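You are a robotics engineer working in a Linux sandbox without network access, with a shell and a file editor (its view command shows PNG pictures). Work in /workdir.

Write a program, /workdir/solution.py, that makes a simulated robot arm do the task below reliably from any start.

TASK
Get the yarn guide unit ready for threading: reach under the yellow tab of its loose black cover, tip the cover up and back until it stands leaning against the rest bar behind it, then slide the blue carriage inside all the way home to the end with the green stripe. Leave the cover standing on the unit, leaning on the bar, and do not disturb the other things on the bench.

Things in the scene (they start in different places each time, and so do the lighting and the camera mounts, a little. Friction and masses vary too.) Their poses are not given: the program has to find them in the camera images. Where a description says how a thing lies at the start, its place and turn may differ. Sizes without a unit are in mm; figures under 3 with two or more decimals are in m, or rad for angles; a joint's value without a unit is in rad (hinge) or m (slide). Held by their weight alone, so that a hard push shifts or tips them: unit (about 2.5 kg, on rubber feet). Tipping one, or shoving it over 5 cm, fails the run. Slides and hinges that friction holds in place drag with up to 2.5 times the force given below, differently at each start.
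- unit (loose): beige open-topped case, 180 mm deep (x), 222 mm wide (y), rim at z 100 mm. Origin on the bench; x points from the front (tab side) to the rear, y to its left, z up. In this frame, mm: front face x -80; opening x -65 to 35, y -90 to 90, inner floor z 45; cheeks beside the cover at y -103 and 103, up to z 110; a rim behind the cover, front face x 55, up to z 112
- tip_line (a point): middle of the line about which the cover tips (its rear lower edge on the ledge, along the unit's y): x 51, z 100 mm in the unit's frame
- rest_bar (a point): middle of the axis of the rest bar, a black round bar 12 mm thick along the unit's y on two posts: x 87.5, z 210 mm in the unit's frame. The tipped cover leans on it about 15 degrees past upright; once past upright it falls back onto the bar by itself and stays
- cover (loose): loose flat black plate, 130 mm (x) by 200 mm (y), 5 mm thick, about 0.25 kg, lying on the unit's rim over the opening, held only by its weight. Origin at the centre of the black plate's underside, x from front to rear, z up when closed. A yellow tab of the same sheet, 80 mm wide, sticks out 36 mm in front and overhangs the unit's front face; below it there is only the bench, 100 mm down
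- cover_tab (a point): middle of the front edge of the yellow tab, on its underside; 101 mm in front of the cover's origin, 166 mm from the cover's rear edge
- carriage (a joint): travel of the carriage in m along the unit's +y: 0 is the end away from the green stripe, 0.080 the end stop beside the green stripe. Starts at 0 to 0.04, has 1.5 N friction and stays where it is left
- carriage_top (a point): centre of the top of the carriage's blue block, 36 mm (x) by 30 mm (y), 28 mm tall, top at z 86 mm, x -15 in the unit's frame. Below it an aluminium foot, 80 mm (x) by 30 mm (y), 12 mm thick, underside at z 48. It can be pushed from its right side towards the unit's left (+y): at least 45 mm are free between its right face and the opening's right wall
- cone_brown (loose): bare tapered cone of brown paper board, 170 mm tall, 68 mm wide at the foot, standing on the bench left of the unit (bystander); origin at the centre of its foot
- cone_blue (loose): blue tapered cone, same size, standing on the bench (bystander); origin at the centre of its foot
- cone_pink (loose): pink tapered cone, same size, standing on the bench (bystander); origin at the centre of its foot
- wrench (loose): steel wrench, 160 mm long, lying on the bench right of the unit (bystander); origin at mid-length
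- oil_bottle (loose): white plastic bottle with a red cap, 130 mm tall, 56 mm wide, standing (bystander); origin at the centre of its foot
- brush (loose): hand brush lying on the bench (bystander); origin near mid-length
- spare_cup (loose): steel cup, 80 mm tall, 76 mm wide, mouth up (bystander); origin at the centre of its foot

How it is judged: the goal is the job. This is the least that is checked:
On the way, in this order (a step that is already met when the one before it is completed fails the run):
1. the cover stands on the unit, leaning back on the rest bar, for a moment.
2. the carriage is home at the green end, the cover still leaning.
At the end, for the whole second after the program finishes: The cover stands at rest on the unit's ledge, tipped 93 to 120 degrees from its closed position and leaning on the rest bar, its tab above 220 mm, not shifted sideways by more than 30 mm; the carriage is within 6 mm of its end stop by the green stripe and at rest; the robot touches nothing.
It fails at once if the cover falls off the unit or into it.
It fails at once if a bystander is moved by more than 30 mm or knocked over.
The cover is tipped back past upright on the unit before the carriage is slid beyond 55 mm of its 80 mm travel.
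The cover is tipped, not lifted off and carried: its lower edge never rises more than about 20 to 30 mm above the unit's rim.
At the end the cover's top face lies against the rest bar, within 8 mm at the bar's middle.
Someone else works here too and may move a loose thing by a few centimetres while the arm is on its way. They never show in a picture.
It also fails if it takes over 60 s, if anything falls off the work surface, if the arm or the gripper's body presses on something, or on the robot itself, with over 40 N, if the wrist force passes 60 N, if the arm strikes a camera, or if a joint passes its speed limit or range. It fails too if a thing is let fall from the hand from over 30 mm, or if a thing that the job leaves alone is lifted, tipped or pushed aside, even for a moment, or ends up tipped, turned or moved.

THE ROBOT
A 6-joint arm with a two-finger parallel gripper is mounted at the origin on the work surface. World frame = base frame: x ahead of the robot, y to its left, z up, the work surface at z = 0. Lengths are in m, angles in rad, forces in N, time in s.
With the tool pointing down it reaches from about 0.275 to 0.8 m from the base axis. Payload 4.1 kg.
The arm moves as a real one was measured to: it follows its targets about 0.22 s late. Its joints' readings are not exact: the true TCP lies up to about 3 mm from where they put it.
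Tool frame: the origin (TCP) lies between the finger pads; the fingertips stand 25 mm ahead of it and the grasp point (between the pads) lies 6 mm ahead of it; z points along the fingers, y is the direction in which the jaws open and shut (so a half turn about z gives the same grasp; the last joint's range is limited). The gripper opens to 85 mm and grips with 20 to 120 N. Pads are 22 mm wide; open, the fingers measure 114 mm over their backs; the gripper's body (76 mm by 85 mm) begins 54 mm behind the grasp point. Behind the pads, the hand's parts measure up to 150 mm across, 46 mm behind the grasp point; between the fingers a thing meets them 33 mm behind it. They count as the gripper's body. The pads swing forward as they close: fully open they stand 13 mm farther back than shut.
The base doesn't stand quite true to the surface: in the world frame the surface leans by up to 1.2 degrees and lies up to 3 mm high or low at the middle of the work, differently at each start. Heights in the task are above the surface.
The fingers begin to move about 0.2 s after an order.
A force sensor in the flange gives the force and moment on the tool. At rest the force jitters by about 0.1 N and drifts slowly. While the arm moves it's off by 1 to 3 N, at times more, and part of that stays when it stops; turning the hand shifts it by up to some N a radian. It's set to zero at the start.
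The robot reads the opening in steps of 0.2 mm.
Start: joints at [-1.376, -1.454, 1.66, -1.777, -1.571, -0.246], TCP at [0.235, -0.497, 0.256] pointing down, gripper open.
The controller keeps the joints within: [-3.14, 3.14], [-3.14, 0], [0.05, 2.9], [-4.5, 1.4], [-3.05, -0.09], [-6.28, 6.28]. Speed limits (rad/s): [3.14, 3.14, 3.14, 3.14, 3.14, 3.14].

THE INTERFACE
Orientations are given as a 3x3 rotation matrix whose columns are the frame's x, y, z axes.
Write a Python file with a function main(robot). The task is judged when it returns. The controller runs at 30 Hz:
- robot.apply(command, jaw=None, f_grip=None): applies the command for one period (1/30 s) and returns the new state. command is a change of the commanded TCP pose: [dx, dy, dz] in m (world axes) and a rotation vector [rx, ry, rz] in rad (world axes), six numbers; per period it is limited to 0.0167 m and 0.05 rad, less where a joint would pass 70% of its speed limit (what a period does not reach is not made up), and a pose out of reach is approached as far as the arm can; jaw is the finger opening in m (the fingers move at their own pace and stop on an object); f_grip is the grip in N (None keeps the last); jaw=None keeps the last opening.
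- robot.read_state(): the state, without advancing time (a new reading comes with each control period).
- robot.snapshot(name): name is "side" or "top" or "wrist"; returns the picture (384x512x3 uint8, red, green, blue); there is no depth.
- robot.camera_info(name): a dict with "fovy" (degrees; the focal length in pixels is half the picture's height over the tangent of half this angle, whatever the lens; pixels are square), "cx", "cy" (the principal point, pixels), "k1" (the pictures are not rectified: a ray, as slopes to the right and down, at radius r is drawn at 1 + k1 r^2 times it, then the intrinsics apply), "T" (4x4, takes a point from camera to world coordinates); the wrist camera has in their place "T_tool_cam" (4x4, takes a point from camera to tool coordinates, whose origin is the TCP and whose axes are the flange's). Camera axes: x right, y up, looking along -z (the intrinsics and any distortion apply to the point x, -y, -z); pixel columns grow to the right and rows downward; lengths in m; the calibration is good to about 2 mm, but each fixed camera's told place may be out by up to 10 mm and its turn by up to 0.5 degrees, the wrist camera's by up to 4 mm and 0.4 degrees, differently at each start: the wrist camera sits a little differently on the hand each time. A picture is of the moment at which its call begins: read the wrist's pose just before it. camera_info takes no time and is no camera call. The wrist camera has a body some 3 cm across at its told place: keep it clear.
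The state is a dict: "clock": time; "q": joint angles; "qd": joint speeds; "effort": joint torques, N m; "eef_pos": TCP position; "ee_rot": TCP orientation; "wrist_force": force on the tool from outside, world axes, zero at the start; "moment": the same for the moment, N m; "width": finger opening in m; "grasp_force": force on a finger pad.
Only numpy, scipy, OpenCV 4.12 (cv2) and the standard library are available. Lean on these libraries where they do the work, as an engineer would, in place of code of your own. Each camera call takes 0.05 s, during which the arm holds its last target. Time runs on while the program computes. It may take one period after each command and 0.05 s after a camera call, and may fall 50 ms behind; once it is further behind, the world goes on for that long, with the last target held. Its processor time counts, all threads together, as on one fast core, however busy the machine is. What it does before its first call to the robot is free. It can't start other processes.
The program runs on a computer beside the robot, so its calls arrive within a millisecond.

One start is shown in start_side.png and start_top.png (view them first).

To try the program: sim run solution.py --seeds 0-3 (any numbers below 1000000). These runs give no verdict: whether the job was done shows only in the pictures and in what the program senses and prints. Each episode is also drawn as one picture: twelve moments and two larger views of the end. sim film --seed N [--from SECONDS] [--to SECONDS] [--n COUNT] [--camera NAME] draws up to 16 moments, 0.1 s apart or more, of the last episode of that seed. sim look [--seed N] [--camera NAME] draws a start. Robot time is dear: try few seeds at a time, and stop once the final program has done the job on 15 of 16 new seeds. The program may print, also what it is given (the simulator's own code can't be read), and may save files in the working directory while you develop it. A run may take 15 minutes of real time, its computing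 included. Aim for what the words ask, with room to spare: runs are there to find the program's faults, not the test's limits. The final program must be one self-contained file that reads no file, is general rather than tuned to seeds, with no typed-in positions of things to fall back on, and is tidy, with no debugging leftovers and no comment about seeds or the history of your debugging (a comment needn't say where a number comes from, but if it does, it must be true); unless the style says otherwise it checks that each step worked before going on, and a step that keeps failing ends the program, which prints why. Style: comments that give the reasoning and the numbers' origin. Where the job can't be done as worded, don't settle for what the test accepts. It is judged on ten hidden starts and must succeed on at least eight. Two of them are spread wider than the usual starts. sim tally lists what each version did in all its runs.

View /workdir/start_side.png

View /workdir/start_top.png

```bash
cd /workdir; ls -la; sim --help; sim run --help; sim look --help; sim film --help; nproc; python3 -c "import numpy, scipy, cv2; print(numpy.__version__, scipy.__version__, cv2.__version__)"
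```

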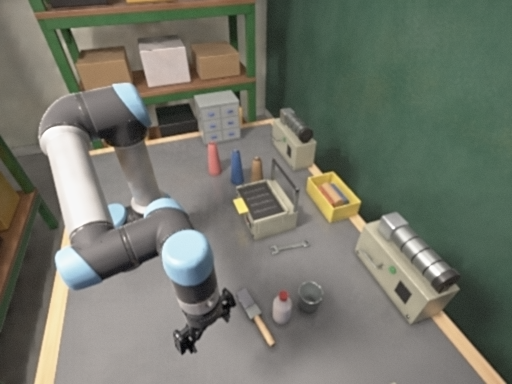

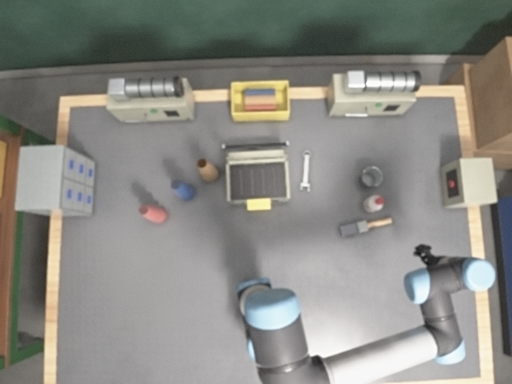

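```text
total 500
drwxr-xr-x  3 agent agent   4096 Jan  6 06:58 .
drwxr-xr-x 23 root  root    4096 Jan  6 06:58 ..
drwxr-xr-x  2 agent agent   4096 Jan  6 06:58 pics
-rw-r--r--  1 agent agent 260514 Jan  1  1970 start_side.png
-rw-r--r--  1 agent agent 235391 Jan  1  1970 start_top.png
usage: sim [-h] {run,look,film,tally} ...

positional arguments:
  {run,look,film,tally}

options:
  -h, --help            show this help message and exit
usage: sim run [-h] [--seeds SEEDS] [--film] program

positional arguments:
  program

options:
  -h, --help     show this help message and exit
  --seeds SEEDS
  --film
usage: sim look [-h] [--seed SEED] [--camera CAMERA]

options:
  -h, --help       show this help message and exit
  --seed SEED
  --camera CAMERA
usage: sim film [-h] [--seed SEED] [--from START] [--to STOP] [--n N]
                [--camera CAMERA]

options:
  -h, --help       show this help message and exit
  --seed SEED
  --from START
  --to STOP
  --n N
  --camera CAMERA
4
2.3.5 1.16.1 4.12.0
```

```bash
cd /workdir; for s in 0 1 2 3 4 5; do sim look --seed $s --camera top; done; sim look --seed 0 --camera wrist; ls pics; sim tally
cat > probe.py <<'E'
import numpy as np, cv2
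def main(robot):
    np.set_printoptions(precision=4, suppress=True)
    print(robot.read_state())
    for n in ("side","top","wrist"):
        print(n, robot.camera_info(n))
        cv2.imwrite(f"p_{n}.png", robot.snapshot(n)[...,::-1])
E
sim run probe.py --seeds 0
```

```text
picture: /workdir/pics/look_1.png
picture: /workdir/pics/look_2.png
picture: /workdir/pics/look_3.png
picture: /workdir/pics/look_4.png
picture: /workdir/pics/look_5.png
picture: /workdir/pics/look_6.png
picture: /workdir/pics/look_7.png
look_1.png
look_2.png
look_3.png
look_4.png
look_5.png
look_6.png
look_7.png
no runs yet
seed 0: ran (1.45 s)
  peaks (forces smoothed over 0.04 s; joint_speed as a share of its limit): {'wrist_N': 0.03, 'joint_speed': 0.0}
  printed:
    {'clock': 0.0, 'q': array([-1.3761, -1.4535,  1.66  , -1.7773, -1.5708, -0.2461]), 'qd': array([ 0.0009, -0.0006, -0.0019, -0.0013, -0.0011, -0.0003]), 'effort': array([ -0.2162, -27.5626, -22.7455,  -2.5373,  -0.0053,   0.0018]), 'eef_pos': array([ 0.2347, -0.4974,  0.2563]), 'ee_rot': array([[ 0.4267, -0.9044, -0.    ],
           [-0.9044, -0.4267,  0.    ],
           [-0.    ,  0.    , -1.    ]]), 'wrist_force': array([0., 0., 0.]), 'moment': array([-0.0001, -0.0008,  0.0005]), 'grasp_force': 0.0, 'width': 0.085329}
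    side {'fovy': 66.91692153689245, 'cx': 251.76719476162347, 'cy': 193.86047064830422, 'k1': 0.00950345599988627, 'T': array([[ 0.9523,  0.2016, -0.2289,  0.2459],
           [-0.305 ,  0.6265, -0.7173, -0.827 ],
           [-0.0012,  0.7529,  0.6581,  0.89  ],
           [ 0.    ,  0.    ,  0.    ,  1.    ]])}
    top {'fovy': 56.59287833121382, 'cx': 258.88368449640126, 'cy': 191.40512600439294, 'k1': -0.07465801092561515, 'T': array([[-0.0102,  0.9868, -0.1618,  0.3096],
           [-0.9999, -0.0116, -0.0081, -0.0225],
           [-0.0099,  0.1617,  0.9868,  1.3595],
           [ 0.    ,  0.    ,  0.    ,  1.    ]])}
    wrist {'fovy': 60.709287645093276, 'cx': 251.70981279451868, 'cy': 188.3349463449937, 'k1': -0.06909663986512625, 'T_tool_cam': array([[-0.0013,  0.964 ,  0.2661,  0.0679],
           [ 1.    ,  0.0014,  0.    ,  0.0118],
           [-0.0004,  0.2661, -0.964 , -0.1172],
           [ 0.    ,  0.    ,  0.    ,  1.    ]])}
1 run
```

```bash
cd /workdir; python3 -c "
import cv2,numpy as np
ims=[cv2.imread(f'pics/look_{i}.png') for i in range(1,7)]
print(ims[0].shape)
cv2.imwrite('m.png',np.vstack([np.hstack(ims[:3]),np.hstack(ims[3:])]))
a=cv2.imread('start_side.png')[140:260,200:340];b=cv2.imread('start_top.png')[110:230,190:330]
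cv2.imwrite('z.png',cv2.resize(np.hstack([a,b]),None,fx=5,fy=5,interpolation=cv2.INTER_CUBIC))
"; ls pics
```

View /workdir/m.png

View /workdir/z.png

View /workdir/p_wrist.png

```text
(384, 512, 3)
look_1.png
look_2.png
look_3.png
look_4.png
look_5.png
look_6.png
look_7.png
```

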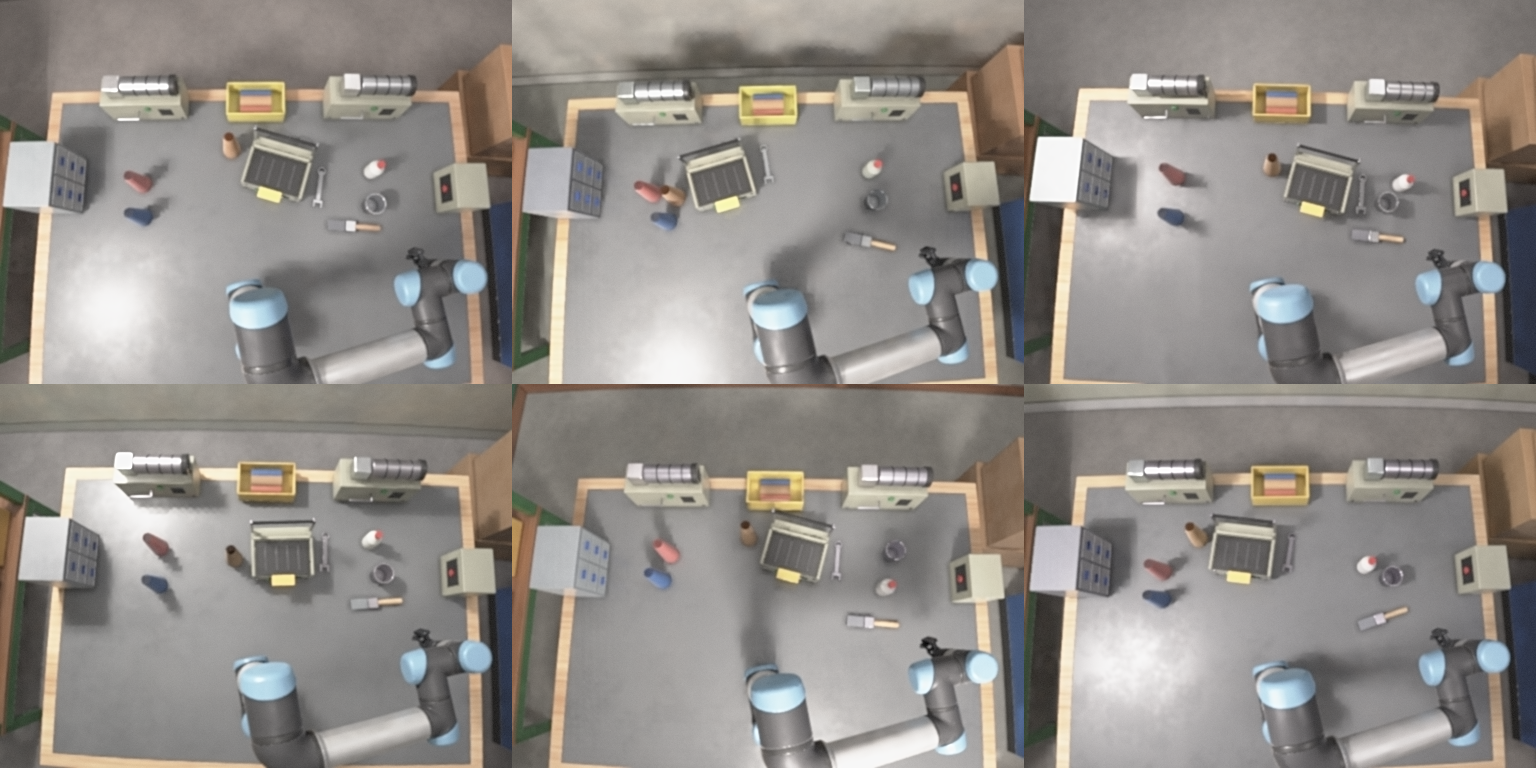

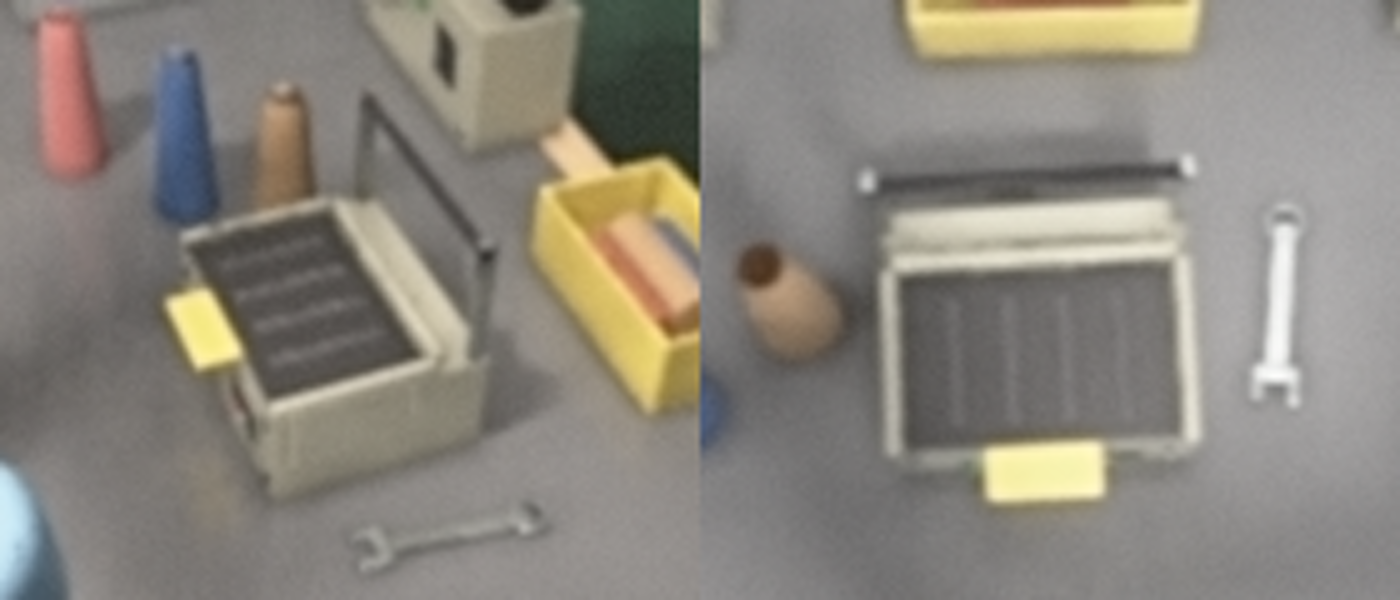

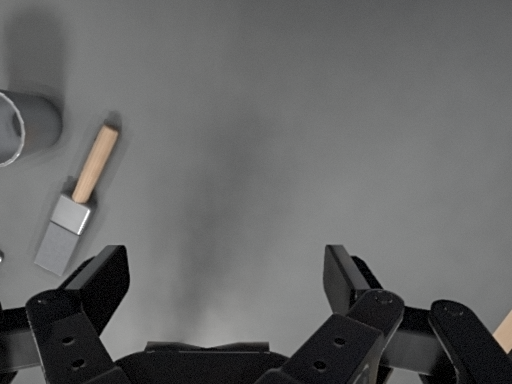

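```bash
cd /workdir; cat > kin.py <<'E'
import numpy as np
from scipy.optimize import least_squares
from scipy.spatial.transform import Rotation as Rot
d=[.1625,0,0,.1333,.0997,.0996];a=[0,-.425,-.3922,0,0,0];al=[np.pi/2,0,0,np.pi/2,-np.pi/2,0]
def frames(q):
    T=np.diag([-1.,-1,1,1]);out=[]
    for i in range(6):
        c,s,ca,sa=np.cos(q[i]),np.sin(q[i]),np.cos(al[i]),np.sin(al[i])
        T=T@np.array([[c,-s*ca,s*sa,a[i]*c],[s,c*ca,-c*sa,a[i]*s],[0,sa,ca,d[i]],[0,0,0,1]]);out.append(T)
    return out
q0=np.array([-1.3761,-1.4535,1.66,-1.7773,-1.5708,-0.2461])
T0=np.eye(4);T0[:3,:3]=[[.4267,-.9044,0],[-.9044,-.4267,0],[0,0,-1]];T0[:3,3]=[.2347,-.4974,.2563]
X=np.linalg.inv(frames(q0)[-1])@T0
def ik(p,R):
    def f(q):
        T=frames(q)[-1]@X
        return np.r_[T[:3,3]-p,.2*Rot.from_matrix(T[:3,:3]@R.T).as_rotvec()]
    r=least_squares(f,[-.3,-1.6,2.3,-2.6,-1.5,0]);return r.x,r.cost
def hand(yaw,p):
    z=np.array([np.cos(p),0,-np.sin(p)]);x=np.array([np.sin(p),0,np.cos(p)])
    return Rot.from_euler('z',yaw).as_matrix()@np.c_[x,np.cross(z,x),z]
if __name__=="__main__":
    np.set_printoptions(precision=3,suppress=True);print(X)
    for x in(.40,.44,.5):
      for y,yaw in((0,0),(0,.4),(0,-.4),(.15,.4),(-.15,-.4)):
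        for p in(45,55,62):
            R=hand(yaw,np.radians(p));tip=np.array([x+.012,y,.07])
            q,c=ik(tip-.025*R[:,2],R);F=frames(q)
            print(x,y,yaw,p,q,c<1e-7,'w1 r,z',np.hypot(*F[2][:2,3]).round(3),F[2][2,3].round(3))
E
python3 kin.py
```

```text
[[-0.     1.    -0.    -0.001]
 [-1.    -0.     0.    -0.   ]
 [ 0.     0.     1.     0.148]
 [ 0.     0.     0.     1.   ]]
0.4 0 0 45 [-0.658 -1.511  2.902 -3.631 -1.124 -0.5  ] True w1 r,z 0.095 0.201
0.4 0 0 55 [-0.552 -1.718  2.77  -3.16  -1.265 -0.467] True w1 r,z 0.132 0.242
0.4 0 0 62 [-0.492 -1.755  2.674 -2.928 -1.347 -0.442] True w1 r,z 0.16 0.268
0.4 0 0.4 45 [-0.885 -1.748  2.824 -2.922 -0.825 -1.177] True w1 r,z 0.111 0.236
0.4 0 0.4 55 [-0.732 -1.79   2.711 -2.781 -1.025 -1.051] True w1 r,z 0.145 0.265
0.4 0 0.4 62 [-0.634 -1.783  2.628 -2.681 -1.156 -0.977] True w1 r,z 0.171 0.285
0.4 0 -0.4 45 [-0.265 -1.388  2.81  -3.774 -1.666  0.096] True w1 r,z 0.135 0.193
0.4 0 -0.4 55 [-0.286 -1.613  2.72  -3.285 -1.636  0.094] True w1 r,z 0.158 0.236
0.4 0 -0.4 62 [-0.298 -1.684  2.641 -3.014 -1.619  0.09 ] True w1 r,z 0.178 0.264
0.4 0.15 0.4 45 [-0.267 -1.46   2.822 -3.6   -1.118 -0.508] True w1 r,z 0.128 0.201
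0.4 0.15 0.4 55 [-0.174 -1.632  2.701 -3.172 -1.254 -0.487] True w1 r,z 0.163 0.243
0.4 0.15 0.4 62 [-0.118 -1.67   2.608 -2.942 -1.336 -0.466] True w1 r,z 0.19 0.269
0.4 -0.15 -0.4 45 [-0.885 -1.422  2.817 -3.689 -1.235 -0.357] True w1 r,z 0.132 0.197
0.4 -0.15 -0.4 55 [-0.816 -1.611  2.7   -3.23  -1.337 -0.347] True w1 r,z 0.165 0.24
0.4 -0.15 -0.4 62 [-0.774 -1.658  2.609 -2.982 -1.398 -0.334] True w1 r,z 0.191 0.267
0.44 0 0 45 [-0.544 -1.412  2.78  -3.647 -1.196 -0.404] True w1 r,z 0.146 0.198
0.44 0 0 55 [-0.471 -1.58   2.666 -3.214 -1.308 -0.395] True w1 r,z 0.179 0.241
0.44 0 0 62 [-0.427 -1.623  2.575 -2.974 -1.375 -0.382] True w1 r,z 0.205 0.267
0.44 0 0.4 45 [-0.757 -1.552  2.727 -3.128 -0.867 -1.015] True w1 r,z 0.159 0.226
0.44 0 0.4 55 [-0.636 -1.633  2.618 -2.899 -1.055 -0.945] True w1 r,z 0.19 0.26
0.44 0 0.4 62 [-0.556 -1.646  2.535 -2.758 -1.177 -0.896] True w1 r,z 0.215 0.282
0.44 0 -0.4 45 [-0.223 -1.34   2.699 -3.707 -1.696  0.126] True w1 r,z 0.18 0.193
0.44 0 -0.4 55 [-0.246 -1.512  2.616 -3.28  -1.659  0.127] True w1 r,z 0.201 0.237
0.44 0 -0.4 62 [-0.26  -1.573  2.541 -3.024 -1.637  0.124] True w1 r,z 0.221 0.264
0.44 0.15 0.4 45 [-0.224 -1.386  2.711 -3.577 -1.145 -0.471] True w1 r,z 0.174 0.2
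0.44 0.15 0.4 55 [-0.15  -1.527  2.601 -3.183 -1.266 -0.465] True w1 r,z 0.206 0.242
0.44 0.15 0.4 62 [-0.103 -1.563  2.512 -2.956 -1.342 -0.452] True w1 r,z 0.232 0.269
0.44 -0.15 -0.4 45 [-0.757 -1.352  2.702 -3.674 -1.321 -0.258] True w1 r,z 0.178 0.195
0.44 -0.15 -0.4 55 [-0.713 -1.504  2.599 -3.253 -1.393 -0.259] True w1 r,z 0.208 0.238
0.44 -0.15 -0.4 62 [-0.686 -1.55   2.512 -3.005 -1.438 -0.254] True w1 r,z 0.233 0.265
0.5 0 0 45 [-0.433 -1.311  2.606 -3.604 -1.269 -0.316] True w1 r,z 0.216 0.196
0.5 0 0 55 [-0.387 -1.434  2.506 -3.218 -1.353 -0.322] True w1 r,z 0.246 0.239
0.5 0 0 62 [-0.357 -1.471  2.421 -2.983 -1.406 -0.318] True w1 r,z 0.271 0.266
0.5 0 0.4 45 [-0.622 -1.382  2.567 -3.236 -0.923 -0.858] True w1 r,z 0.227 0.217
0.5 0 0.4 55 [-0.531 -1.465  2.466 -2.967 -1.092 -0.834] True w1 r,z 0.256 0.255
0.5 0 0.4 62 [-0.47  -1.485  2.386 -2.802 -1.204 -0.808] True w1 r,z 0.28 0.278
0.5 0 -0.4 45 [-0.18  -1.265  2.536 -3.615 -1.725  0.157] True w1 r,z 0.244 0.193
0.5 0 -0.4 55 [-0.203 -1.39   2.458 -3.24  -1.683  0.162] True w1 r,z 0.265 0.237
0.5 0 -0.4 62 [-0.218 -1.436  2.386 -3.003 -1.656  0.161] True w1 r,z 0.285 0.265
0.5 0.15 0.4 45 [-0.182 -1.294  2.546 -3.519 -1.172 -0.435] True w1 r,z 0.239 0.199
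0.5 0.15 0.4 55 [-0.124 -1.399  2.446 -3.162 -1.28  -0.442] True w1 r,z 0.269 0.242
0.5 0.15 0.4 62 [-0.087 -1.43   2.362 -2.942 -1.349 -0.437] True w1 r,z 0.294 0.268
0.5 -0.15 -0.4 45 [-0.622 -1.265  2.536 -3.614 -1.414 -0.158] True w1 r,z 0.244 0.193
0.5 -0.15 -0.4 55 [-0.599 -1.379  2.442 -3.236 -1.457 -0.164] True w1 r,z 0.272 0.237
0.5 -0.15 -0.4 62 [-0.585 -1.416  2.361 -2.997 -1.484 -0.164] True w1 r,z 0.295 0.265
```

```bash
cd /workdir; mkdir -p data; cat > probe.py <<'E'
import numpy as np, cv2, pickle, time
from scipy.spatial.transform import Rotation as Rot
def hand(yaw,p):
    z=np.array([np.cos(p),0,-np.sin(p)]);x=np.array([np.sin(p),0,np.cos(p)])
    return Rot.from_euler('z',yaw).as_matrix()@np.c_[x,np.cross(z,x),z]
def back(info,uv,z):
    f=192/np.tan(np.radians(info['fovy'])/2)
    K=np.array([[f,0,info['cx']],[0,f,info['cy']],[0,0,1]])
    n=cv2.undistortPoints(np.array(uv,float).reshape(-1,1,2),K,np.array([info['k1'],0,0,0])).reshape(-1,2)
    d=np.c_[n[:,0],-n[:,1],-np.ones(len(n))]@info['T'][:3,:3].T;o=info['T'][:3,3]
    return o+d*((z-o[2])/d[:,2:])
def main(robot):
    np.set_printoptions(precision=4, suppress=True)
    s=robot.read_state();P=[s['eef_pos'].copy(),s['ee_rot'].copy()]
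    log=[]
    def snap(n):
        s=robot.read_state();im=robot.snapshot(n);log.append((n,s,robot.camera_info(n),im));return im
    def move(tip,R,T):
        p=tip-.025*R[:,2];n=int(T*30);dp=p-P[0];dr=Rot.from_matrix(R@P[1].T).as_rotvec()
        u=np.linspace(0,1,n+1);u=u*u*(3-2*u)
        for k in np.diff(u): robot.apply(np.r_[dp*k,dr*k],jaw=0)
        P[:]=p,R
        for i in range(18):
            s=robot.apply(np.zeros(6))
            if i%3==0: print(i,((s['eef_pos']-p)*1e3).round(2),end=' ')
        print(s['wrist_force'],s['q'],s['width'])
    im=snap('top');snap('side');info=robot.camera_info('top')
    hsv=cv2.cvtColor(im,cv2.COLOR_RGB2HSV)
    m=cv2.inRange(hsv,(22,70,120),(38,255,255))
    n,l,st,c=cv2.connectedComponentsWithStats(m)
    for i in range(1,n):
        w=back(info,c[i],.105)[0]
        if 150<st[i,4]<450 and w[0]<.65:
            v,u=np.nonzero(l==i);pts=back(info,np.c_[u,v],.105)[:,:2]
            e=np.linalg.eigh(np.cov(pts.T))[1][:,0];e*=np.sign(e[0]);yaw=np.arctan2(e[1],e[0]);tab=w
    print(tab,yaw)
    Rz=Rot.from_euler('z',yaw).as_matrix();o=tab-Rz@[-.097,0,.105]
    move(np.array([.38,-.3,.32]),hand(-.5,1.3),1.5)
    move(o+Rz@[-.09,0,.27],hand(yaw,np.radians(65)),2);snap('wrist')
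    move(o+Rz@[-.12,0,.19],hand(yaw,np.radians(57)),1);snap('wrist')
    move(o+Rz@[-.135,0,.135],hand(yaw,np.radians(57)),1);snap('wrist');snap('top');snap('side')
    pickle.dump(log,open(f'data/p_{int(time.time()*1000)}.pkl','wb'))
E
sim run probe.py --seeds 0-2
python3 -c "
import pickle,glob,cv2,numpy as np
rows=[np.hstack([l[3] for l in pickle.load(open(f,'rb')) if l[0]=='wrist']) for f in sorted(glob.glob('data/p_*'))]
cv2.imwrite('m.png',np.vstack(rows)[...,::-1])"
```

View /workdir/m.png

```text
seed 0: ran (9.55 s)
  peaks (forces smoothed over 0.04 s; joint_speed as a share of its limit): {'wrist_N': 0.62, 'joint_speed': 0.2}
  printed:
    [ 0.5086 -0.0491  0.105 ] -0.3067906918776025
    0 [ -6.8  -10.36  -4.33] 3 [-3.01 -4.62 -1.87] 6 [-1.25 -1.92 -0.77] 9 [-0.5  -0.78 -0.31] 12 [-0.2  -0.32 -0.1 ] 15 [-0.08 -0.13 -0.03] [-3.5342 -0.5495 -1.7575] [-1.0292 -1.806   1.8473 -1.8472 -1.4354 -0.513 ] 0.0
    0 [-3.81 -7.57  1.51] 3 [-1.71 -3.35  0.71] 6 [-0.71 -1.39  0.26] 9 [-0.28 -0.56  0.1 ] 12 [-0.11 -0.24  0.04] 15 [-0.04 -0.1   0.01] [-3.7774 -1.278  -1.982 ] [-0.3772 -1.7747  2.0421 -2.2735 -1.5411 -0.0638] 0.0
    0 [ 3.53 -1.13  8.16] 3 [ 1.57 -0.52  3.55] 6 [ 0.66 -0.21  1.46] 9 [ 0.27 -0.09  0.59] 12 [ 0.11 -0.04  0.24] 15 [ 0.06 -0.01  0.1 ] [-3.2176 -1.0686 -2.2265] [-0.3911 -1.7987  2.37   -2.7163 -1.5249 -0.0707] 0.0
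    0 [ 1.54 -0.5   5.56] 3 [ 0.71 -0.24  2.47] 6 [ 0.29 -0.09  1.04] 9 [ 0.12 -0.04  0.42] 12 [ 0.05 -0.01  0.16] 15 [ 0.03 -0.01  0.08] [-2.7925 -0.6766 -1.8882] [-0.3953 -1.7192  2.4907 -2.9165 -1.5226 -0.0742] 0.0
seed 1: stopped at 0.10 s: the program stopped with an error, or used up its computing time (0.1 s)
  peaks (forces smoothed over 0.04 s; joint_speed as a share of its limit): {'wrist_N': 0.01, 'joint_speed': 0.0}
  printed:
    Traceback (most recent call last):
      File "/workdir/probe.py", line 36, in main
        print(tab,yaw)
              ^^^
    UnboundLocalError: cannot access local variable 'tab' where it is not associated with a value
seed 2: ran (9.55 s)
  peaks (forces smoothed over 0.04 s; joint_speed as a share of its limit): {'wrist_N': 0.63, 'joint_speed': 0.17}
  printed:
    [ 0.4554 -0.1199  0.105 ] -0.2621043013156542
    0 [ -6.81 -10.35  -4.31] 3 [-3.02 -4.62 -1.87] 6 [-1.26 -1.92 -0.74] 9 [-0.51 -0.78 -0.29] 12 [-0.21 -0.31 -0.11] 15 [-0.1  -0.14 -0.04] [-0.2948  0.404   0.1257] [-1.0293 -1.806   1.8473 -1.8472 -1.4354 -0.513 ] 0.0
    0 [-2.27 -5.35  1.54] 3 [-1.02 -2.37  0.66] 6 [-0.43 -0.98  0.28] 9 [-0.18 -0.4   0.12] 12 [-0.08 -0.18  0.06] 15 [-0.03 -0.06  0.03] [-0.2034  0.9356  0.8446] [-0.635  -1.8996  2.1241 -2.205  -1.4162 -0.3406] 0.0
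    0 [ 3.41 -1.09  8.25] 3 [ 1.51 -0.49  3.62] 6 [ 0.61 -0.23  1.5 ] 9 [ 0.24 -0.1   0.62] 12 [ 0.09 -0.05  0.26] 15 [ 0.03 -0.03  0.12] [-0.1474  0.8342  0.9589] [-0.7194 -1.9673  2.4617 -2.5927 -1.3279 -0.3914] 0.0
    0 [ 1.53 -0.46  5.58] 3 [ 0.68 -0.22  2.49] 6 [ 0.29 -0.1   1.04] 9 [ 0.11 -0.04  0.46] 12 [ 0.04 -0.02  0.17] 15 [ 0.02 -0.01  0.09] [-0.1867  0.8042  1.0748] [-0.7458 -1.9009  2.5943 -2.786  -1.3147 -0.4149] 0.0
seed 0 drawn, picture: /workdir/pics/film_4_0.png
seed 2 drawn, picture: /workdir/pics/film_4_2.png
3 run
```

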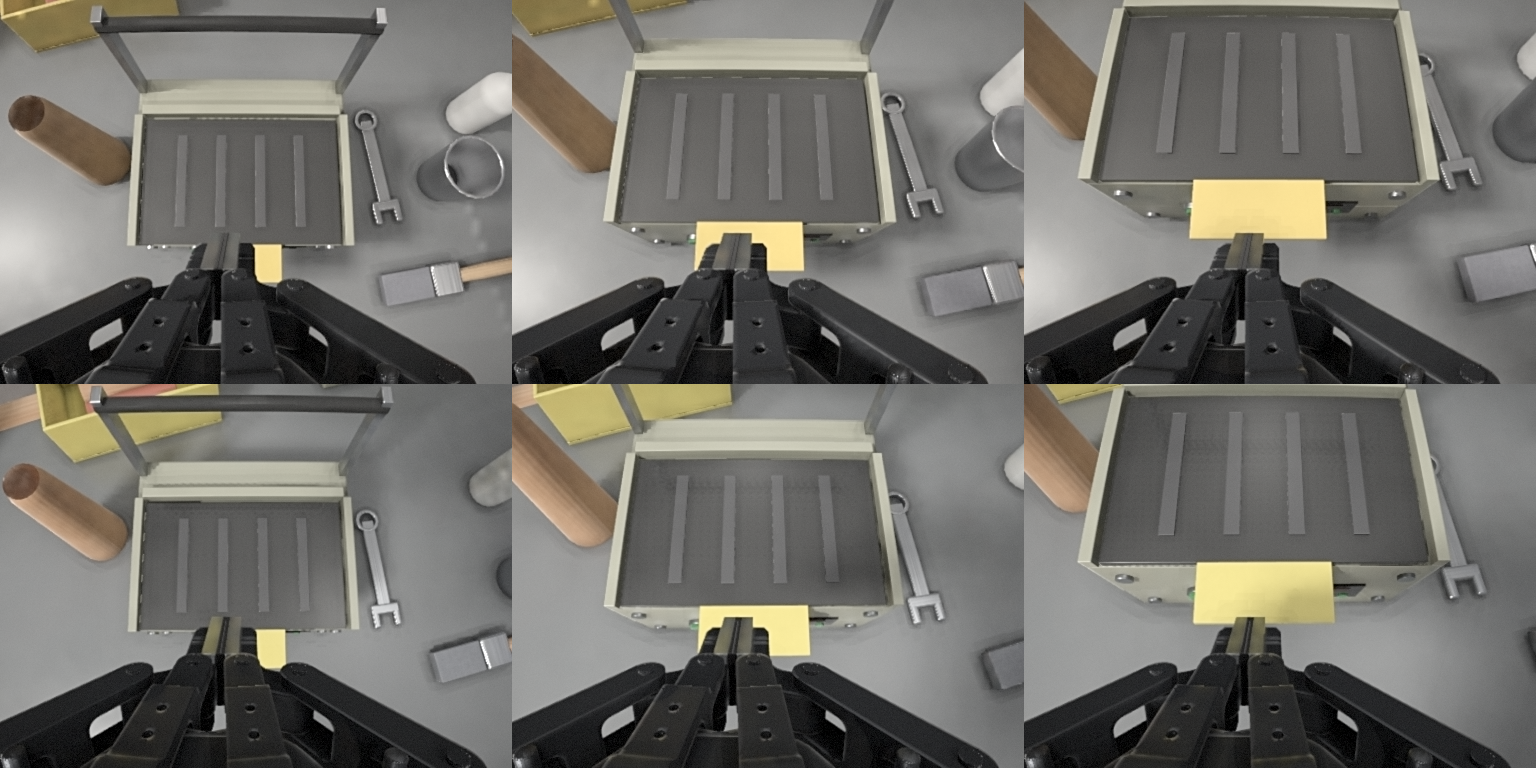

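```bash
cd /workdir; python3 -c "
import pickle,glob,cv2,numpy as np
fs=sorted(glob.glob('data/p_*'))
L=pickle.load(open(fs[1],'rb'))
cv2.imwrite('z.png',np.vstack([cv2.resize(L[2][3][0:290,60:420],None,fx=3,fy=3,interpolation=cv2.INTER_CUBIC)[:, :1080],cv2.resize(L[3][3][0:290,60:420],None,fx=3,fy=3,interpolation=cv2.INTER_CUBIC)])[...,::-1])
for i in range(1,7):
    im=cv2.imread(f'pics/look_{i}.png');h=cv2.cvtColor(im,cv2.COLOR_BGR2HSV)
    m=cv2.inRange(h,(20,60,100),(40,255,255));n,l,st,c=cv2.connectedComponentsWithStats(m)
    print(i,[(st[k,4],c[k].round().tolist(),np.median(h[l==k],0).tolist()) for k in range(1,n) if st[k,4]>100])
"
```

View /workdir/z.png

```text
1 [(np.int32(1796), [255.0, 101.0], [24.0, 99.0, 191.0]), (np.int32(306), [269.0, 194.0], [27.0, 75.0, 246.0])]
2 [(np.int32(1872), [254.0, 104.0], [25.0, 96.0, 208.0]), (np.int32(126), [83.0, 103.0], [20.0, 69.0, 239.0]), (np.int32(251), [215.0, 202.0], [28.0, 68.0, 248.0])]
3 [(np.int32(1231), [257.0, 103.0], [20.0, 100.0, 160.0]), (np.int32(337), [288.0, 209.0], [25.0, 81.0, 244.0])]
4 [(np.int32(946), [268.0, 98.0], [20.0, 101.0, 155.0]), (np.int32(374), [283.0, 196.0], [24.0, 81.0, 238.0])]
5 [(np.int32(1668), [263.0, 106.0], [22.0, 104.0, 207.0]), (np.int32(356), [276.0, 192.0], [23.0, 85.0, 224.0])]
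6 [(np.int32(1473), [256.0, 101.0], [21.0, 105.0, 183.0]), (np.int32(288), [215.0, 192.0], [25.0, 76.0, 246.0])]
```

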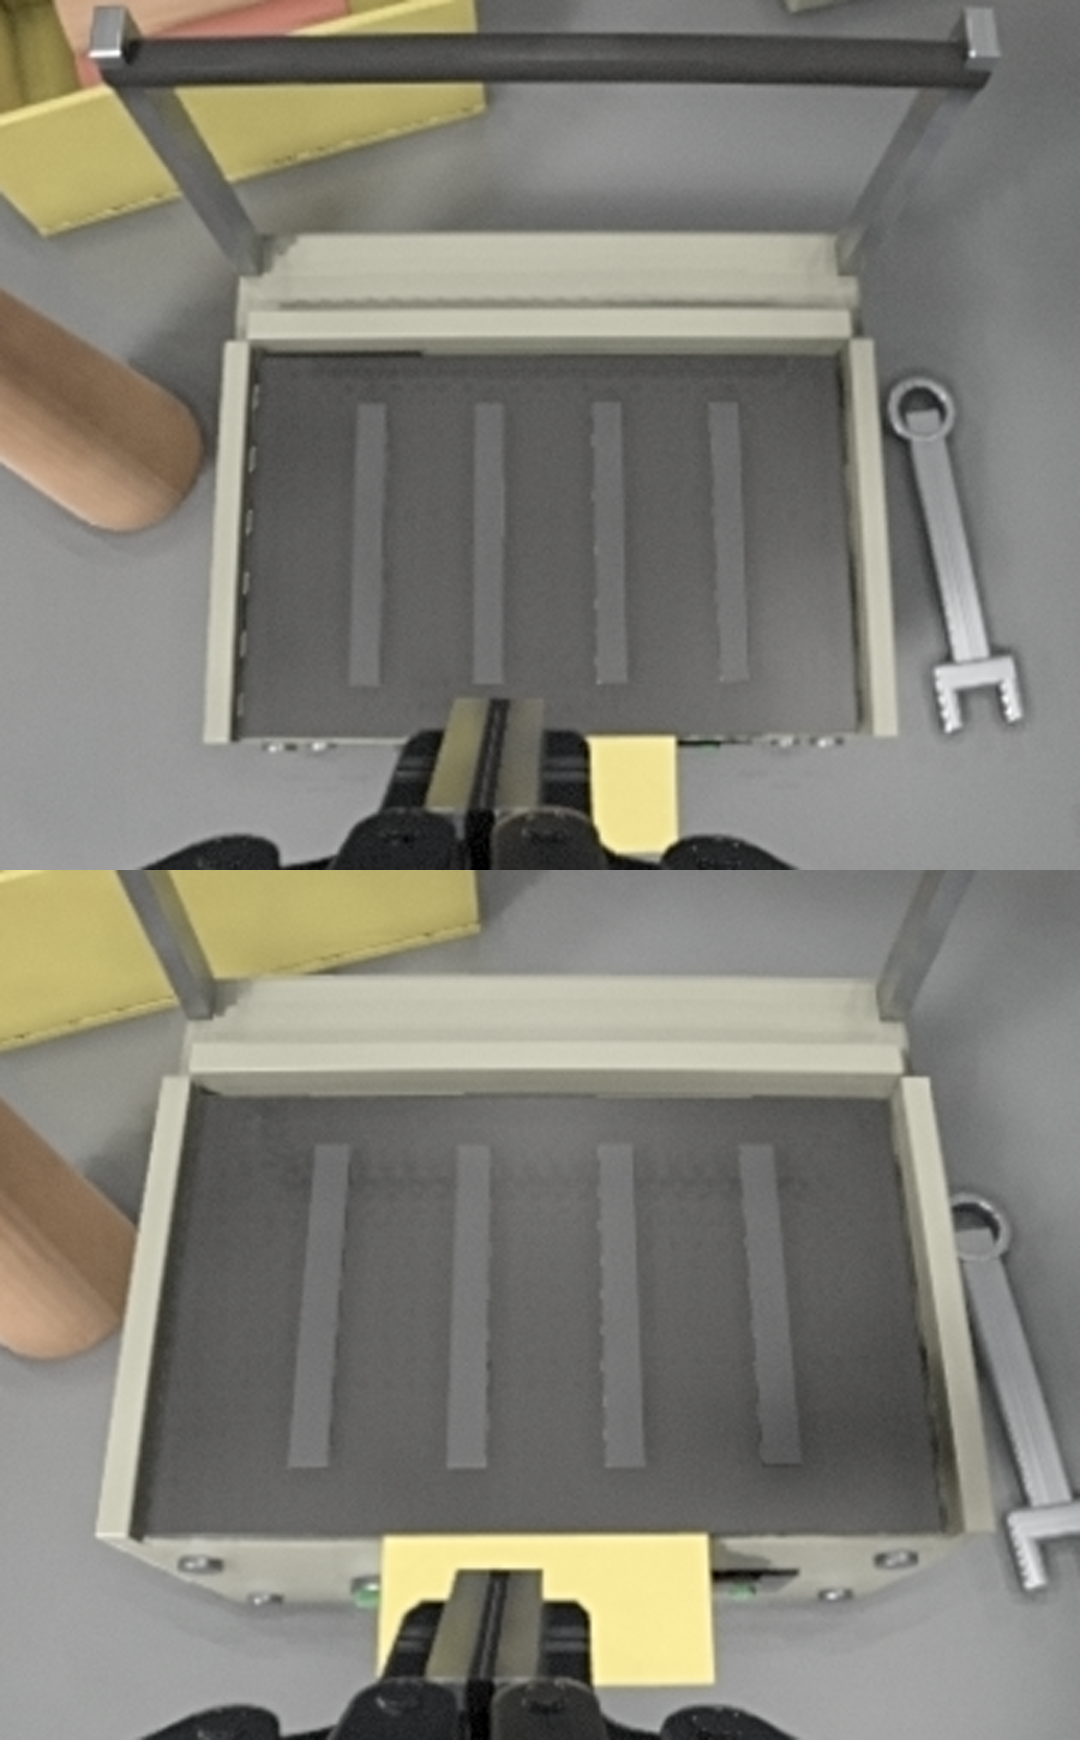

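```bash
cd /workdir; python3 -c "
import pickle,glob,cv2,numpy as np
fs=sorted(glob.glob('data/p_*'))
rows=[]
for f in fs:
    L=pickle.load(open(f,'rb'))
    rows.append(np.hstack([np.clip((cv2.cvtColor(L[i][3].astype(np.float32)/255,cv2.COLOR_RGB2Lab)[...,2]+10)*6,0,255) for i in (0,2,4)]))
cv2.imwrite('m.png',np.vstack(rows))
"
```

View /workdir/m.png

```text
[ WARN:0@0.211] global loadsave.cpp:1063 imwrite_ Unsupported depth image for selected encoder is fallbacked to CV_8U.
```

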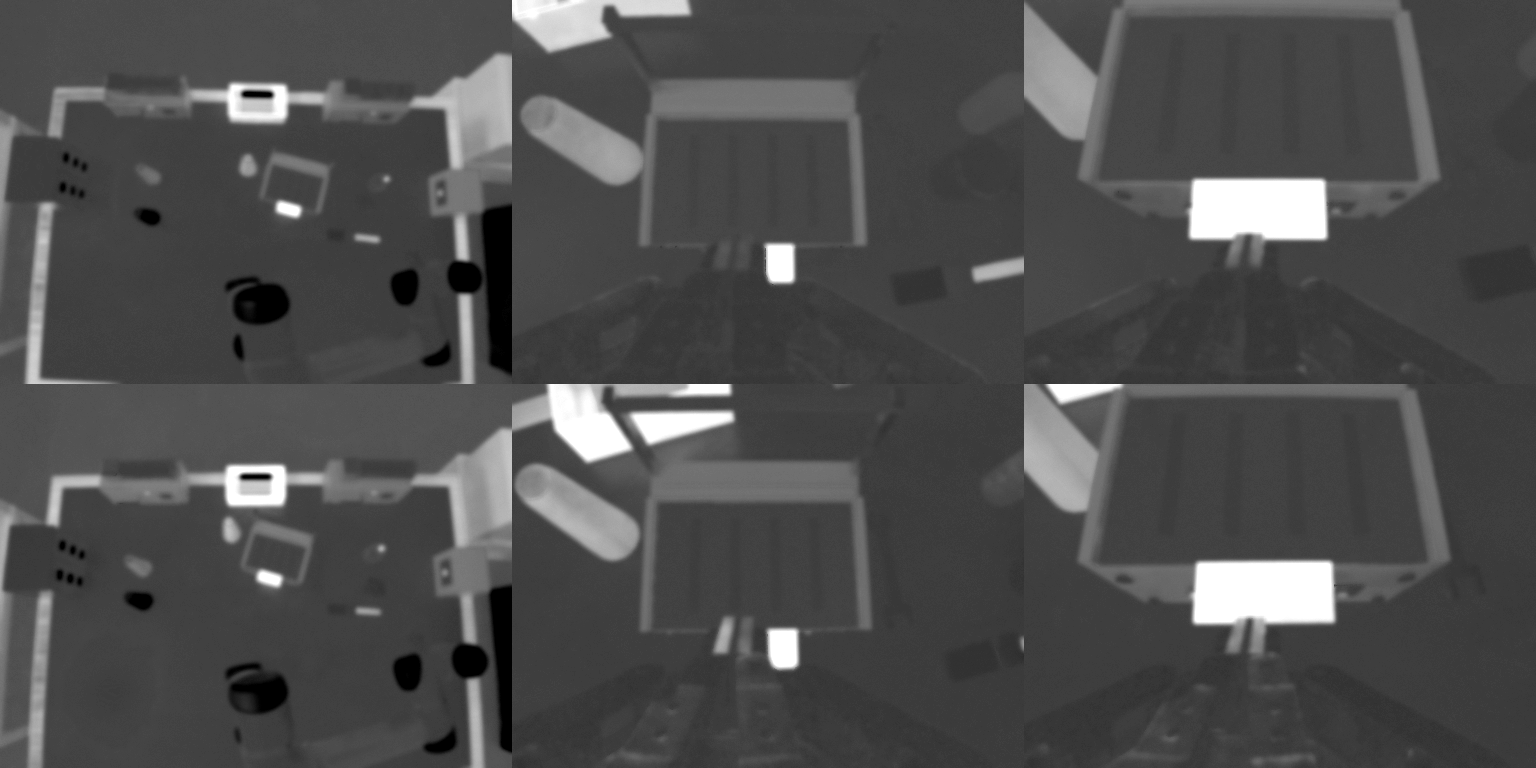

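```bash
cd /workdir; cat > vis.py <<'E'
import cv2
import numpy as np
from scipy.ndimage import gaussian_filter1d, map_coordinates
from scipy.optimize import least_squares
from scipy.spatial.transform import Rotation

MM = 1e-3
class Failure(Exception): pass

class Pose:
    def __init__(self, origin, rot):
        self.origin, self.rot = np.asarray(origin, float), rot
    @classmethod
    def from_vector(cls, v):
        return cls(v[:3], Rotation.from_euler("ZYX", v[3:6]).as_matrix())
    def vector(self):
        return np.r_[self.origin, Rotation.from_matrix(self.rot).as_euler("ZYX")]
    def world(self, mm):
        return np.asarray(mm) * MM @ self.rot.T + self.origin
    def local(self, point):
        return (np.asarray(point) - self.origin) @ self.rot / MM

class View:
    def __init__(self, name, state, info, image):
        if name == "wrist":
            mount = np.asarray(info["T_tool_cam"])
            self.rot = state["ee_rot"] @ mount[:3, :3]
            self.pos = state["eef_pos"] + state["ee_rot"] @ mount[:3, 3]
        else:
            self.rot, self.pos = info["T"][:3, :3], info["T"][:3, 3]
        self.focal = image.shape[0] / 2 / np.tan(np.radians(info["fovy"]) / 2)
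        self.centre, self.k1 = np.array([info["cx"], info["cy"]]), info["k1"]
        lab = cv2.cvtColor(image.astype(np.float32) / 255, cv2.COLOR_RGB2Lab)
        self.light, self.yellow = lab[..., 0], np.ascontiguousarray(lab[..., 2])
        self.clear = np.zeros(image.shape[:2], np.uint8)
        self.clear[2:-2, 2:-2] = 1
        if name == "wrist":
            tip = self.project(state["eef_pos"] + state["ee_rot"] @ [.011, 0, .025])
            half = np.array([(0,-12),(45,-12),(65,25),(130,30),(320,120),(320,300)])
            cv2.fillPoly(self.clear, [np.int32(tip + np.vstack([half, half[::-1] * [-1, 1]]))], 0)
            self.tip=tip
    def project(self, points):
        c = (points - self.pos) @ self.rot
        slope = np.stack([c[..., 0], -c[..., 1]], -1) / np.maximum(-c[..., 2:], 1e-3)
        r2 = np.minimum((slope ** 2).sum(-1, keepdims=True), 1.5)
        return self.centre + self.focal * slope * (1 + self.k1 * r2)
    def sample(self, channel, pixels):
        return map_coordinates(channel, [pixels[..., 1], pixels[..., 0]], order=1)
    def sees(self, pixels):
        return map_coordinates(self.clear, [pixels[..., 1], pixels[..., 0]], order=0) > 0

def search(view, centre, reach, yaws, cell):
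    def grid(lo, hi):
        return np.meshgrid(np.arange(lo[0], hi[0], cell), np.arange(lo[1], hi[1], cell), indexing="ij")
    lo, hi = np.array([-135., -130.]), np.array([80., 130.])
    x, y = grid(lo, hi)
    template = np.zeros(x.shape, np.float32)
    template[(x > -80) & (abs(y) < 111) & ((abs(y) > 100) | (x > 51))] = 1
    template[(x > -115) & (x < -79) & (abs(y) < 40)] = 2
    gx, gy = grid(lo - reach, hi + reach)
    points = np.dstack([gx, gy, np.full_like(gx, 105)])
    best = (-1, None)
    for yaw in yaws:
        frame = Pose.from_vector([*centre, 0, yaw, 0, 0])
        pixels = view.project(frame.world(points))
        plan, seen = view.sample(view.yellow, pixels), view.sees(pixels)
        grey = np.median(plan[seen])
        plan = np.where(seen, np.clip(plan - grey, 0, 24), 0).astype(np.float32)
        _, score, _, (col, row) = cv2.minMaxLoc(cv2.matchTemplate(plan, template, cv2.TM_CCOEFF_NORMED))
        if score > best[0]:
            best = score, Pose(frame.world([row * cell - reach, col * cell - reach, 0]), frame.rot)
    return best

def edge(a, b, inward):
    n = max(2, int(np.linalg.norm(np.subtract(b, a)) / 4))
    p = np.linspace(a, b, n)
    return np.hstack([p, np.tile(np.subtract(b, a)/np.linalg.norm(np.subtract(b, a)), (n, 1)), np.tile(inward, (n, 1))])

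CLOSED = [edge((-76, s*111, 110), (50, s*111, 110), (0, -s, 0)) for s in (-1, 1)] + [
    edge((51, -95, 105), (51, 95, 105), (1, 0, 0)),
    edge((-79, -36, 105), (-79, 36, 105), (-1, 0, 0)),
    edge((-115, -36, 102.5), (-115, 36, 102.5), (1, 0, 0))] + [
    edge((-111, s*40, 105), (-83, s*40, 105), (0, -s, 0)) for s in (-1, 1)]

def find_edges(view, pose, edges, span):
    p, along, inward = edges[:, :3], edges[:, 3:6], edges[:, 6:]
    px = view.project(pose.world(p))
    t = view.project(pose.world(p + along)) - px
    t /= np.linalg.norm(t, axis=1, keepdims=True) + 1e-9
    n = t[:, ::-1] * [1, -1]
    n *= np.sign(((view.project(pose.world(p + inward)) - px) * n).sum(1, keepdims=True))
    steps = np.arange(-span - 3, span + 3.01, .25)
    lines = px[:, None] + steps[:, None] * n[:, None]
    prof = np.mean([view.sample(view.yellow, lines + k * t[:, None]) for k in (-2, 0, 2)], 0)
    rise = gaussian_filter1d(prof, 4, axis=1, order=1)[:, 12:-12] * 4
    k = rise.argmax(1)
    seen = view.sees(lines).all(1)
    ok = seen & (rise.max(1) > .6) & (k > 0) & (k < rise.shape[1] - 1)
    return px + steps[12:-12][k, None] * n, n, ok, seen

def fit(view, pose, edges):
    v = pose.vector()
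    for span in (16, 8, 4):
        found, n, ok, seen = find_edges(view, Pose.from_vector(v), edges, span)
        def res(w):
            return np.r_[((view.project(Pose.from_vector(w).world(edges[ok, :3])) - found[ok]) * n[ok]).sum(1), w[4:6] / .01]
        r = least_squares(res, v, loss="soft_l1", f_scale=.5, x_scale=[.001]*3+[.01]*3, max_nfev=30)
        v = r.x
    full=np.full(len(edges),np.nan);full[ok]=r.fun[:-2]
    return Pose.from_vector(v), full, found, ok, seen
E
cat > t1.py <<'E'
from vis import *
import pickle,glob,time
np.set_printoptions(precision=2,suppress=True,linewidth=150)
rows=[]
for f in sorted(glob.glob('data/p_*')):
    L=pickle.load(open(f,'rb'));t=time.time()
    sc,P=search(View(*L[0]),(.58,0),350,np.radians(np.arange(-48,49,4)),4.)
    print(sc,P.vector()*[1e3,1e3,1e3,57.3,57.3,57.3],time.time()-t);row=[]
    for l in L[2:5]:
        v=View(*l);t=time.time()
        sc,Q=search(v,P.origin[:2],70,P.vector()[3]+np.radians(np.arange(-21,22,3)),3.)
        print(' s',sc,Q.vector()*[1e3,1e3,1e3,57.3,57.3,57.3],time.time()-t)
        E=np.vstack(CLOSED)
        Q,res,found,ok,seen=fit(v,Q,E)
        print(' f',Q.vector()*[1e3,1e3,1e3,57.3,57.3,57.3],'tab',Q.world([-115,0,100])*1e3,ok.sum(),seen.sum(),np.array([np.nanmedian(r) for r in np.split(res,np.cumsum([len(e) for e in CLOSED])[:-1])]),np.nanstd(res).round(2),round(time.time()-t,2),v.tip)
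        im=l[3].copy();im[v.clear==0,0]+=50
        for p in v.project(Q.world(E[:,:3])): cv2.circle(im,tuple(np.int32(p.round())),1,(255,0,0),-1)
        cv2.circle(im,tuple(np.int32(v.tip.round())),2,(0,255,0),-1)
        for p in v.project(Q.world([(87.5,y,210) for y in range(-110,111,20)])): cv2.circle(im,tuple(np.int32(p.round())),1,(0,255,0),-1)
        row.append(im)
    rows.append(np.hstack(row))
cv2.imwrite('m.png',np.vstack(rows)[...,::-1])
E
python3 t1.py 2>&1 | grep -v -i warn
```

View /workdir/m.png

```text
  print(' f',Q.vector()*[1e3,1e3,1e3,57.3,57.3,57.3],'tab',Q.world([-115,0,100])*1e3,ok.sum(),seen.sum(),np.array([np.nanmedian(r) for r in np.split(res,np.cumsum([len(e) for e in CLOSED])[:-1])]),np.nanstd(res).round(2),round(time.time()-t,2),v.tip)
0.7130675315856934 [ 553.21 -144.2     0.    -16.      0.      0.  ] 0.7297468185424805
 s 0.4729978144168854 [ 536.73 -143.64    0.    -16.      0.      0.  ] 0.13705945014953613
 f [ 537.67 -141.67   -2.27  -15.02   -0.08    0.69] tab [ 426.15 -112.98   97.56] 104 109 [ 0.   -0.02  0.03   nan   nan   nan   nan] 0.36 0.19 [226.32 224.9 ]
 s 0.4335147738456726 [ 540.32 -142.25    0.    -13.      0.      0.  ] 0.12836766242980957
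 f [ 538.77 -141.76   -3.58  -14.93    0.22    1.02] tab [ 427.57 -113.95   96.84] 102 112 [0.01 0.01 0.03 0.65  nan 0.07  nan] 0.24 0.17 [226.32 224.9 ]
 s 0.592155396938324 [ 539.62 -144.46    0.    -16.      0.      0.  ] 0.12434911727905273
 f [ 538.7  -142.06   -3.78  -14.94    0.35    0.92] tab [ 427.76 -114.12   96.91] 129 141 [ 0.02 -0.23  0.02 -0.06  1.55  0.33  1.3 ] 0.45 0.18 [226.32 224.9 ]
0.7143561840057373 [602.18 -75.02   0.   -16.     0.     0.  ] 0.530867338180542
 s 0.4850914776325226 [587.61 -77.41   0.   -19.     0.     0.  ] 0.1624436378479004
 f [589.32 -76.65   3.74 -17.18  -0.47   1.08] tab [478.11 -44.25 102.77] 109 109 [-0.03 -0.02  0.01   nan   nan   nan   nan] 0.37 0.2 [226.31 224.91]
 s 0.43467140197753906 [590.64 -78.99   0.   -16.     0.     0.  ] 0.16241955757141113
 f [588.26 -77.13   2.09 -17.12   0.31   0.96] tab [478.38 -45.05 102.69] 103 115 [-0.    0.03 -0.    1.48   nan -0.21   nan] 0.43 0.22 [226.31 224.91]
 s 0.5660234689712524 [589.47 -81.22   0.   -19.     0.     0.  ] 0.12494039535522461
 f [588.02 -77.79   1.48 -17.34   0.8    0.7 ] tab [479.22 -45.1  103.07] 126 141 [ 0.04 -0.18  0.    0.22  0.95  0.45  0.55] 0.4 0.17 [226.31 224.91]
```

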